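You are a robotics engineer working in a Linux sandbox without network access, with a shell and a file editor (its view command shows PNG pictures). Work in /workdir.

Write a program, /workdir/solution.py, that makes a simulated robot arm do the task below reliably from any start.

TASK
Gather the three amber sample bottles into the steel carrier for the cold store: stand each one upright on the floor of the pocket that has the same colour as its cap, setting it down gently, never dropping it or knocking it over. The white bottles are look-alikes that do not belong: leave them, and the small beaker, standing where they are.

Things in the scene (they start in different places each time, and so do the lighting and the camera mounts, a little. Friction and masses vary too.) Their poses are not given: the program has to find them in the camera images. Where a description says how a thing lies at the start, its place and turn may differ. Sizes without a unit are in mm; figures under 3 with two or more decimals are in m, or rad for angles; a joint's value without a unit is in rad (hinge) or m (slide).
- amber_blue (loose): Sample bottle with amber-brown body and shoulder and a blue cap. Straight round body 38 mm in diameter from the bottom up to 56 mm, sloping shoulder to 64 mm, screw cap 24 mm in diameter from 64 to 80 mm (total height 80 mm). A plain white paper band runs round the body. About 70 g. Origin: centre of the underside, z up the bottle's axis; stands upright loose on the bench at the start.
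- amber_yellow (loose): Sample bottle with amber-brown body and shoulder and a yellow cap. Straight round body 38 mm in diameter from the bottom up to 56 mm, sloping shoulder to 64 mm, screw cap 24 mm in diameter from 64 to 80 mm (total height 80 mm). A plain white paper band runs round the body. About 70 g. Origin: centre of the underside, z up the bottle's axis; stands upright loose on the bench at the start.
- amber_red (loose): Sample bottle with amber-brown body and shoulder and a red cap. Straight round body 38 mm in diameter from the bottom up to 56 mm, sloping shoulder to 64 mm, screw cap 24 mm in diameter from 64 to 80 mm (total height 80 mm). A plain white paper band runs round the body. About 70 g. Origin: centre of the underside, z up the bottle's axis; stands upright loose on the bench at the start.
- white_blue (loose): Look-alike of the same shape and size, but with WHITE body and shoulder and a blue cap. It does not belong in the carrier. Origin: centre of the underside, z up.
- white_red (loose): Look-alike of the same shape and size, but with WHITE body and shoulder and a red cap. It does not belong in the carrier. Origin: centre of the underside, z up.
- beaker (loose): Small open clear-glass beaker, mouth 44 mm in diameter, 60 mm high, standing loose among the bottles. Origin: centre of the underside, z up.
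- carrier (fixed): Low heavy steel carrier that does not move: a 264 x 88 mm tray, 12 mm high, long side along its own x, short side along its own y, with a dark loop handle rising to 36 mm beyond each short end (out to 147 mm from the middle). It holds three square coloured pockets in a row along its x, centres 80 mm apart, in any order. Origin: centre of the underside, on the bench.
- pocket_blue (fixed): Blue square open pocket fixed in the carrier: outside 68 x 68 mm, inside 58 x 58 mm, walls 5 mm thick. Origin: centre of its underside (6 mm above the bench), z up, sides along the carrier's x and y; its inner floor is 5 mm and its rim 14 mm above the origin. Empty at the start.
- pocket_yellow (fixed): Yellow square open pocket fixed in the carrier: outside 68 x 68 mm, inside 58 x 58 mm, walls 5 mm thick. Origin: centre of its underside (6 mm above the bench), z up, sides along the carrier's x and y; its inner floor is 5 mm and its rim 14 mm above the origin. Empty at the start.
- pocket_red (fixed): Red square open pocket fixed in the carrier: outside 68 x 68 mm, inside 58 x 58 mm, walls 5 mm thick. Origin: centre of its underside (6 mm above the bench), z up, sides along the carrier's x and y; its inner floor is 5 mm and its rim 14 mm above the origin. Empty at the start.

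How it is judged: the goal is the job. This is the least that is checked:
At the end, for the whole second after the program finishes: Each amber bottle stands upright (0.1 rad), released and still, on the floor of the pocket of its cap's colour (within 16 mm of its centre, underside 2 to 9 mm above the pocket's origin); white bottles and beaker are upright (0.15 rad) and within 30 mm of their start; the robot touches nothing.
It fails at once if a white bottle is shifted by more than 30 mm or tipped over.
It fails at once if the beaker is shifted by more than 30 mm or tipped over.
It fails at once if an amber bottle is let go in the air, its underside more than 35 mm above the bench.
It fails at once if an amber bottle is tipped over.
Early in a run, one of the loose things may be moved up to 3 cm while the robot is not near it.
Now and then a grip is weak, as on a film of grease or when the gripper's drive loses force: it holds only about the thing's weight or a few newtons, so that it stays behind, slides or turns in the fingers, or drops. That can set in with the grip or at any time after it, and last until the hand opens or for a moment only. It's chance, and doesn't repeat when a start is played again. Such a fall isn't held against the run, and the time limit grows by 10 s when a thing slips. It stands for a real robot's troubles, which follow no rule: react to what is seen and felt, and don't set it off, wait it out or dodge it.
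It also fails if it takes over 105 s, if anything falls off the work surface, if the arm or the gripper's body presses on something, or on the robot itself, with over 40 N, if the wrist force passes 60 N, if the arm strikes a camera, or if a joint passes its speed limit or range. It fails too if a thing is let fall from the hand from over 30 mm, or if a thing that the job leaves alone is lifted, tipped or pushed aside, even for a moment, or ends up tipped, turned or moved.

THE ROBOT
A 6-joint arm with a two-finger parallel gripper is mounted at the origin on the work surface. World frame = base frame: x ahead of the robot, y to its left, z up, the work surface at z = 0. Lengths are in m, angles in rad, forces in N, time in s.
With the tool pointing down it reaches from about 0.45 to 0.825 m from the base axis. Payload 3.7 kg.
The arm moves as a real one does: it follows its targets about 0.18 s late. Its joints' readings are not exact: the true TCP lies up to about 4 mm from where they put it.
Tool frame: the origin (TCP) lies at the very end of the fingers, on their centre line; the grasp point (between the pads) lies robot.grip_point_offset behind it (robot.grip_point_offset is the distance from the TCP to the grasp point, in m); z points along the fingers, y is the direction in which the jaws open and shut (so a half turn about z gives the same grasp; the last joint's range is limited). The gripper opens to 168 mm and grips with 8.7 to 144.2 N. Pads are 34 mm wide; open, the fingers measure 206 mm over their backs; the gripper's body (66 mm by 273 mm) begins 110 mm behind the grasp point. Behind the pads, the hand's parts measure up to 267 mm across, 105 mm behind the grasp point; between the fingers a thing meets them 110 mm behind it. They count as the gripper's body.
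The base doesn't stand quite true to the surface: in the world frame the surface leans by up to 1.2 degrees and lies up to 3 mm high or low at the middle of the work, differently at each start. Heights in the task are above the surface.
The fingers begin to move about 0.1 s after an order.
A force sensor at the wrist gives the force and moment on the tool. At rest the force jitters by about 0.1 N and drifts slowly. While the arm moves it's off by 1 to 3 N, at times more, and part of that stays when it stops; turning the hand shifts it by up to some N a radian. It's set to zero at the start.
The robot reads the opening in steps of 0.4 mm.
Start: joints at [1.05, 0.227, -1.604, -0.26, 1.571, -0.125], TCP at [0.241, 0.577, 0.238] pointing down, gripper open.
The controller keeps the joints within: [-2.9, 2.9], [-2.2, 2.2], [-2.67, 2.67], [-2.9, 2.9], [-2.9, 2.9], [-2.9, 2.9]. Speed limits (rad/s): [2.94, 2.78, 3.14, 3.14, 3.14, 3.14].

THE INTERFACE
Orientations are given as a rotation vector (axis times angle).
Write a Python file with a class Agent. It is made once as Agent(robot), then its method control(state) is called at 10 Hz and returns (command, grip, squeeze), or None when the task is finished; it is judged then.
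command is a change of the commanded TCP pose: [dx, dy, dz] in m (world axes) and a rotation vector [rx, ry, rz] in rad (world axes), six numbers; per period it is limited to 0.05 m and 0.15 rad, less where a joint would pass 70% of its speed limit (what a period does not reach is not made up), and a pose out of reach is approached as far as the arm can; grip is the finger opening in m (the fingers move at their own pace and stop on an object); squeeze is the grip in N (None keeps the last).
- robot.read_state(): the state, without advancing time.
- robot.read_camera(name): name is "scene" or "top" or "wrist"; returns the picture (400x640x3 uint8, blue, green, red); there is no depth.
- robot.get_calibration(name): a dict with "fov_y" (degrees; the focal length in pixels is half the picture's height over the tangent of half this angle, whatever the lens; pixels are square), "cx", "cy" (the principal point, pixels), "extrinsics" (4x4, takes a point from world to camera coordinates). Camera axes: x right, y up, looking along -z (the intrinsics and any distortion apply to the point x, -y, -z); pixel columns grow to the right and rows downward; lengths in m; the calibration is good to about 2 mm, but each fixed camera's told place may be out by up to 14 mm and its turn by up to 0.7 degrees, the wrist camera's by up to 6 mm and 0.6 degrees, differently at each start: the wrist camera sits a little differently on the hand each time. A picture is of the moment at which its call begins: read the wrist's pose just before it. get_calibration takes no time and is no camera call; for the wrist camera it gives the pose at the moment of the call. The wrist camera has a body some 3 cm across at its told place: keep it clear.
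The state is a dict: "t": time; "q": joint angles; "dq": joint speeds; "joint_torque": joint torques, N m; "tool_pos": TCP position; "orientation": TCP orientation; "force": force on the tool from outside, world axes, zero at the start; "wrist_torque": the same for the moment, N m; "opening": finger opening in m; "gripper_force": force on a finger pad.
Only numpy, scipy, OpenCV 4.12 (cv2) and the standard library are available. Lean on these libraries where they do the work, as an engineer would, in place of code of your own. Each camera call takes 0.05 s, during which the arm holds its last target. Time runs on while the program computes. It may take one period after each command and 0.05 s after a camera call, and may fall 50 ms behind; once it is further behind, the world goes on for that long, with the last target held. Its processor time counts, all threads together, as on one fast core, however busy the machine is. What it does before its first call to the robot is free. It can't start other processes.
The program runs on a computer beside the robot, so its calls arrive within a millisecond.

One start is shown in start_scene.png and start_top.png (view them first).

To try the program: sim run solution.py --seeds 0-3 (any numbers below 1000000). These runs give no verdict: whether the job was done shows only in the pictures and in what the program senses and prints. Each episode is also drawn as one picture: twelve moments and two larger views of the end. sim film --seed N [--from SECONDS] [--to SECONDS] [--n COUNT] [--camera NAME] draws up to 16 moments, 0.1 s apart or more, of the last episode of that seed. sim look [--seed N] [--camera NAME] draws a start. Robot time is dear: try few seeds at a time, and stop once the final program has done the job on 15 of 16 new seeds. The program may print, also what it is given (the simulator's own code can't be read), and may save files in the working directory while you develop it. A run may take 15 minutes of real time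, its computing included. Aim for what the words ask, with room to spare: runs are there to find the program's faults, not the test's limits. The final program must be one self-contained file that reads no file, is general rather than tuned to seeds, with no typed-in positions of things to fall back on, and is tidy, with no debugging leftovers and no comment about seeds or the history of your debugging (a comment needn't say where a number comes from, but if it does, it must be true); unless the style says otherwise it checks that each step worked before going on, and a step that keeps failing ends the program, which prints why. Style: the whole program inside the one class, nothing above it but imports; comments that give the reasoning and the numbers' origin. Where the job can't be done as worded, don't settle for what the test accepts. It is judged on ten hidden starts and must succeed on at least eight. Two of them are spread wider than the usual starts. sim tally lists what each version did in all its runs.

View /workdir/start_scene.png

View /workdir/start_top.png

```bash
cd /workdir; ls -la; sim --help; sim run --help; sim look --help; sim film --help; python3 -c "import cv2,scipy,numpy;print(cv2.__version__,scipy.__version__,numpy.__version__)"; nproc
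```

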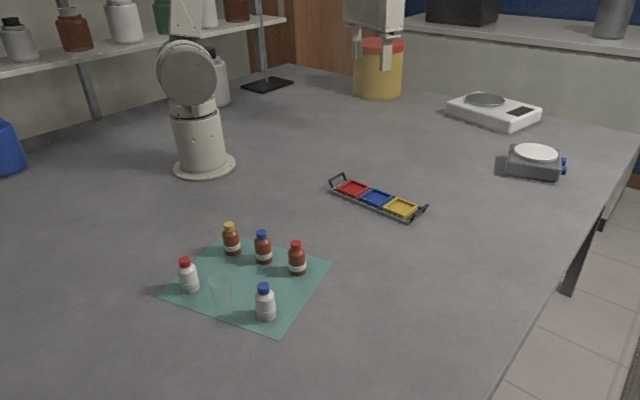

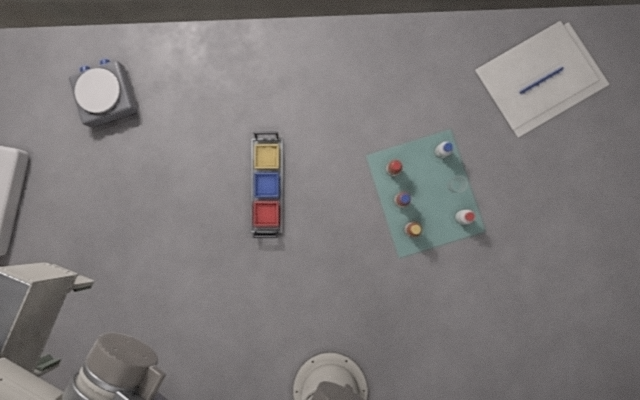

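```text
total 632
drwxr-xr-x  3 agent agent   4096 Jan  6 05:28 .
drwxr-xr-x 23 root  root    4096 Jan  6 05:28 ..
drwxr-xr-x  2 agent agent   4096 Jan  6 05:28 pics
-rw-r--r--  1 agent agent 304378 Jan  1  1970 start_scene.png
-rw-r--r--  1 agent agent 325084 Jan  1  1970 start_top.png
usage: sim [-h] {run,look,film,tally} ...

positional arguments:
  {run,look,film,tally}

options:
  -h, --help            show this help message and exit
usage: sim run [-h] [--seeds SEEDS] [--film] program

positional arguments:
  program

options:
  -h, --help     show this help message and exit
  --seeds SEEDS
  --film
usage: sim look [-h] [--seed SEED] [--camera CAMERA]

options:
  -h, --help       show this help message and exit
  --seed SEED
  --camera CAMERA
usage: sim film [-h] [--seed SEED] [--from START] [--to STOP] [--n N]
                [--camera CAMERA]

options:
  -h, --help       show this help message and exit
  --seed SEED
  --from START
  --to STOP
  --n N
  --camera CAMERA
4.12.0 1.16.1 2.3.5
4
```

```bash
cd /workdir; for s in 0 1 2 3 4 5; do sim look --seed $s --camera top; done; sim look --seed 0 --camera wrist; sim look --seed 1; ls pics; sim tally
```

```text
picture: /workdir/pics/look_1.png
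picture: /workdir/pics/look_2.png
picture: /workdir/pics/look_3.png
picture: /workdir/pics/look_4.png
picture: /workdir/pics/look_5.png
picture: /workdir/pics/look_6.png
picture: /workdir/pics/look_7.png
picture: /workdir/pics/look_8.png
look_1.png
look_2.png
look_3.png
look_4.png
look_5.png
look_6.png
look_7.png
look_8.png
no runs yet
```

```bash
cd /workdir; python3 -c "
import cv2,numpy as np
I=[cv2.imread(f'pics/look_{i}.png') for i in range(1,9)]
print([i.shape for i in I])
I=[cv2.resize(i,(640,400)) for i in I]
cv2.imwrite('m.png',np.vstack([np.hstack(I[k:k+2]) for k in (0,2,4,6)]))"
```

View /workdir/m.png

```text
[(400, 640, 3), (400, 640, 3), (400, 640, 3), (400, 640, 3), (400, 640, 3), (400, 640, 3), (400, 640, 3), (400, 640, 3)]
```

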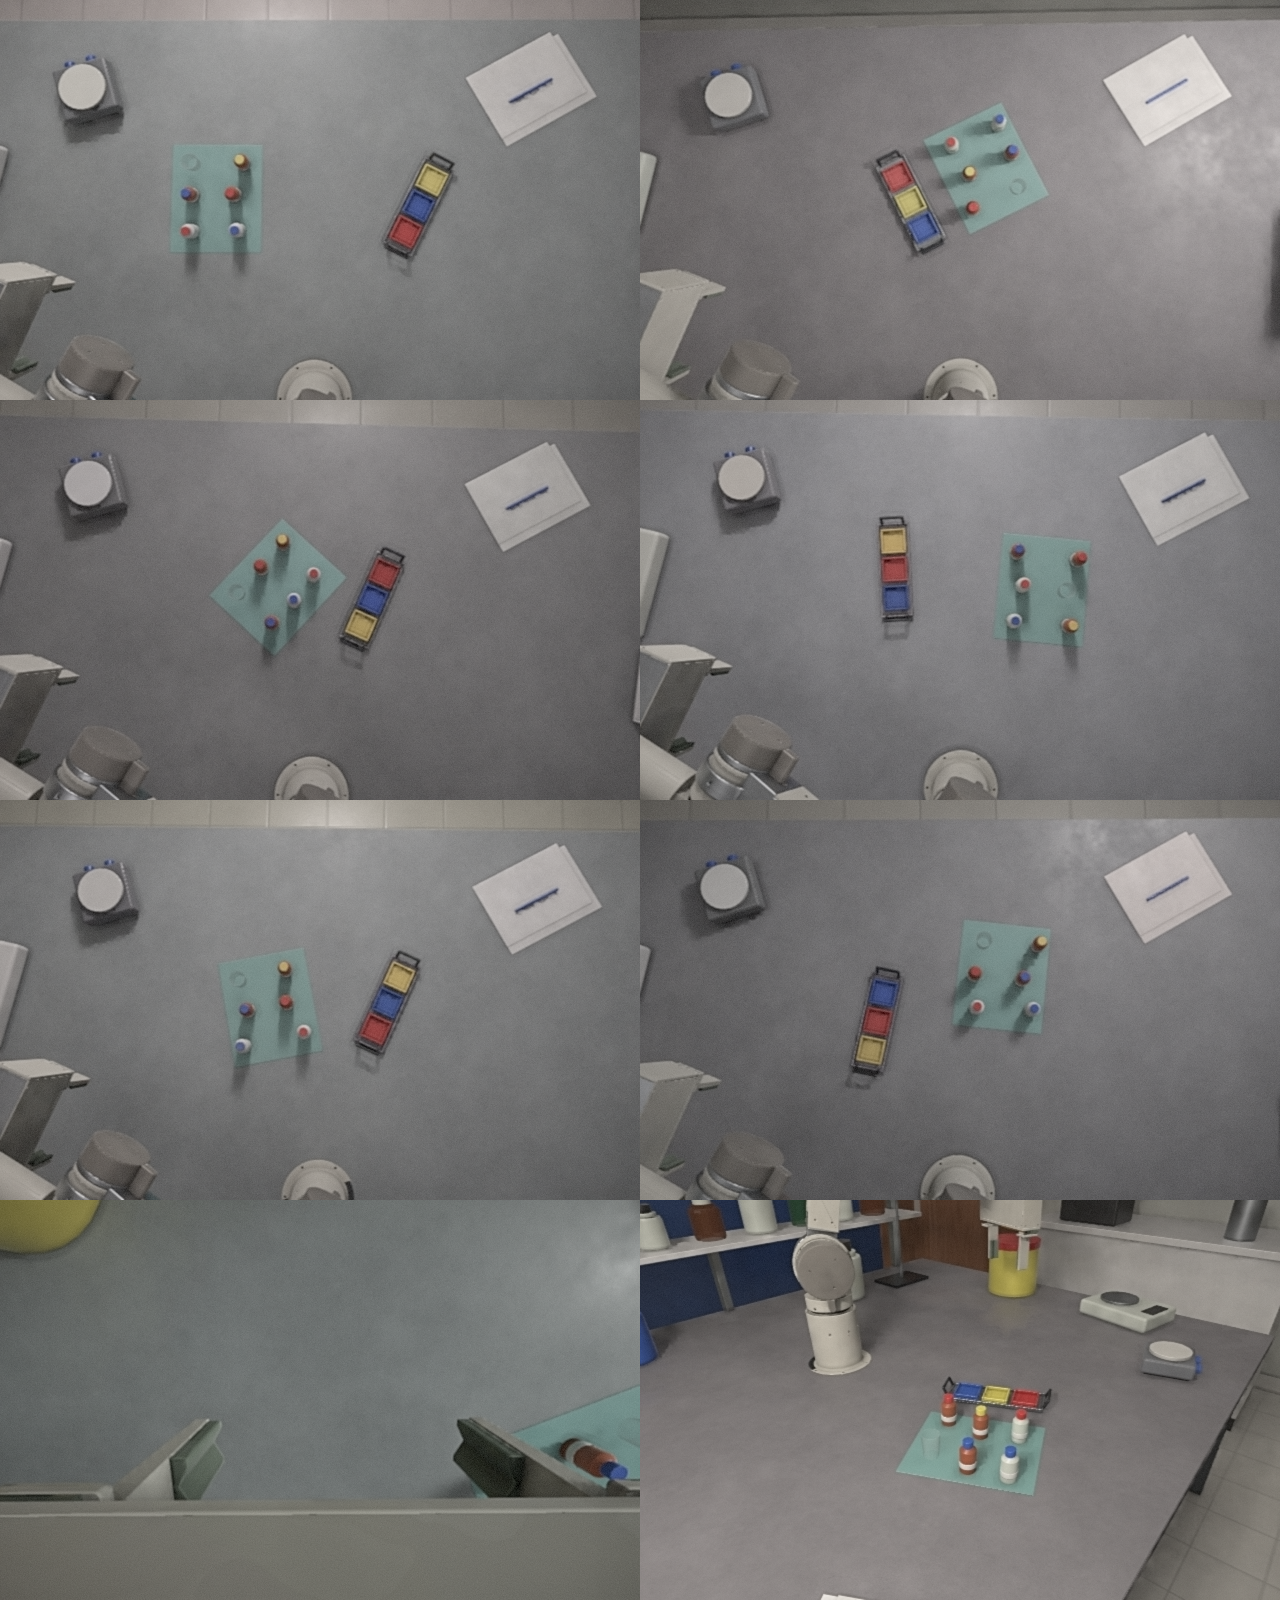

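```bash
cd /workdir; mkdir -p dev; cat > dev/p0.py <<'E'
import numpy as np, cv2, pickle
class Agent:
    def __init__(s, robot):
        s.r=robot
        np.set_printoptions(precision=4,suppress=True)
    def control(s,st):
        print(st, s.r.grip_point_offset, [a for a in dir(s.r) if a[0]!='_'])
        d={'st':st}
        for n in ('scene','top','wrist'):
            c=s.r.get_calibration(n); print(n,c); print(np.linalg.inv(c['extrinsics']))
            d[n]=(c,s.r.read_camera(n))
        pickle.dump(d,open('/workdir/dev/p0.pkl','wb'))
        return None
E
sim run dev/p0.py --seeds 0; ls dev pics
```

```text
seed 0: ran (1.45 s)
  peaks (forces smoothed over 0.04 s; joint_speed as a share of its limit): {'wrist_N': 0.03, 'joint_speed': 0.0}
  printed:
    {'t': 0.0, 'q': array([ 1.0499,  0.2266, -1.605 , -0.2595,  1.5708, -0.1251]), 'dq': array([ 0.0005, -0.0003, -0.0012, -0.0005, -0.0008, -0.0001]), 'joint_torque': array([ -0.1453, -50.2135,  33.5732,  -8.7951,  -0.036 ,   0.0111]), 'tool_pos': array([0.2407, 0.5763, 0.238 ]), 'orientation': array([ 2.6144,  1.741 , -0.0018]), 'force': array([0., 0., 0.]), 'wrist_torque': array([-0.0001, -0.0008,  0.0005]), 'gripper_force': 0.0, 'opening': 0.167926} 0.0115 ['IKError', 'get_calibration', 'grip_point_offset', 'read_camera', 'read_state']
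    scene {'fov_y': 48.82063481439228, 'cx': 325.7664810013932, 'cy': 205.46298656591748, 'extrinsics': array([[ 0.7659,  0.6429,  0.0089, -0.399 ],
           [-0.3562,  0.4126,  0.8384,  0.146 ],
           [ 0.5353, -0.6453,  0.545 , -1.434 ],
           [ 0.    ,  0.    ,  0.    ,  1.    ]])}
    [[ 0.7659 -0.3562  0.5353  1.1252]
     [ 0.6429  0.4126 -0.6453 -0.7291]
     [ 0.0089  0.8384  0.545   0.6626]
     [ 0.      0.      0.      1.    ]]
    top {'fov_y': 47.569269517730106, 'cx': 319.04032649258625, 'cy': 198.5637678965131, 'extrinsics': array([[-0.013 , -0.9999, -0.0099, -0.0067],
           [ 0.9962, -0.0138,  0.0865, -0.5384],
           [-0.0866, -0.0087,  0.9962, -1.2156],
           [ 0.    ,  0.    ,  0.    ,  1.    ]])}
    [[-0.013   0.9962 -0.0866  0.431 ]
     [-0.9999 -0.0138 -0.0087 -0.0247]
     [-0.0099  0.0865  0.9962  1.2574]
     [ 0.      0.      0.      1.    ]]
    wrist {'fov_y': 63.74879334907658, 'cx': 317.47651680020164, 'cy': 197.50067856150972, 'extrinsics': array([[ 0.9231, -0.3846,  0.    ,  0.0134],
           [ 0.3725,  0.8938, -0.2496, -0.5722],
           [ 0.096 ,  0.2304,  0.9684, -0.6207],
           [ 0.    ,  0.    ,  0.    ,  1.    ]])}
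    [[ 0.9231  0.3725  0.096   0.2603]
     [-0.3846  0.8938  0.2304  0.6596]
     [ 0.     -0.2496  0.9684  0.4582]
     [ 0.      0.      0.      1.    ]]
1 run
dev:
p0.pkl
p0.py

pics:
look_1.png
look_2.png
look_3.png
look_4.png
look_5.png
look_6.png
look_7.png
look_8.png
```

```bash
cd /workdir; python3 -c "
import cv2,numpy as np
I=[cv2.imread(f'pics/look_{i}.png') for i in range(1,9)]
a=cv2.resize(I[0][130:270,150:470],None,fx=4,fy=4,interpolation=cv2.INTER_CUBIC)
b=cv2.resize(I[5][110:290,190:510],None,fx=4,fy=4,interpolation=cv2.INTER_CUBIC)
c=cv2.resize(I[6][190:320,0:640],None,fx=2,fy=2,interpolation=cv2.INTER_CUBIC)
cv2.imwrite('m.png',np.vstack([a,b,c]))
for k,pts in ((0,[(240,160),(185,194),(231,194),(186,231),(235,231),(432,179),(418,207),(405,234),(193,194),(246,163),(193,231),(210,215),(320,200)]),):
  h=cv2.cvtColor(I[k],cv2.COLOR_BGR2HSV)
  for p in pts: print(p,I[k][p[1],p[0]],h[p[1],p[0]])
"
```

View /workdir/m.png

```text
(240, 160) [128 183 198] [ 24  90 198]
(185, 194) [149  99  86] [114 108 149]
(231, 194) [ 84  86 159] [  1 120 159]
(186, 231) [ 76  77 151] [  0 127 151]
(235, 231) [138  93  81] [114 105 138]
(432, 179) [111 170 184] [ 24 101 184]
(418, 207) [148  91  74] [113 127 148]
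(405, 234) [ 73  73 160] [  0 139 160]
(193, 194) [ 74  80 110] [  5  83 110]
(246, 163) [55 66 89] [10 97 89]
(193, 231) [158 159 161] [ 10   5 161]
(210, 215) [143 146 123] [ 86  40 146]
(320, 200) [139 139 139] [  0   0 139]
```

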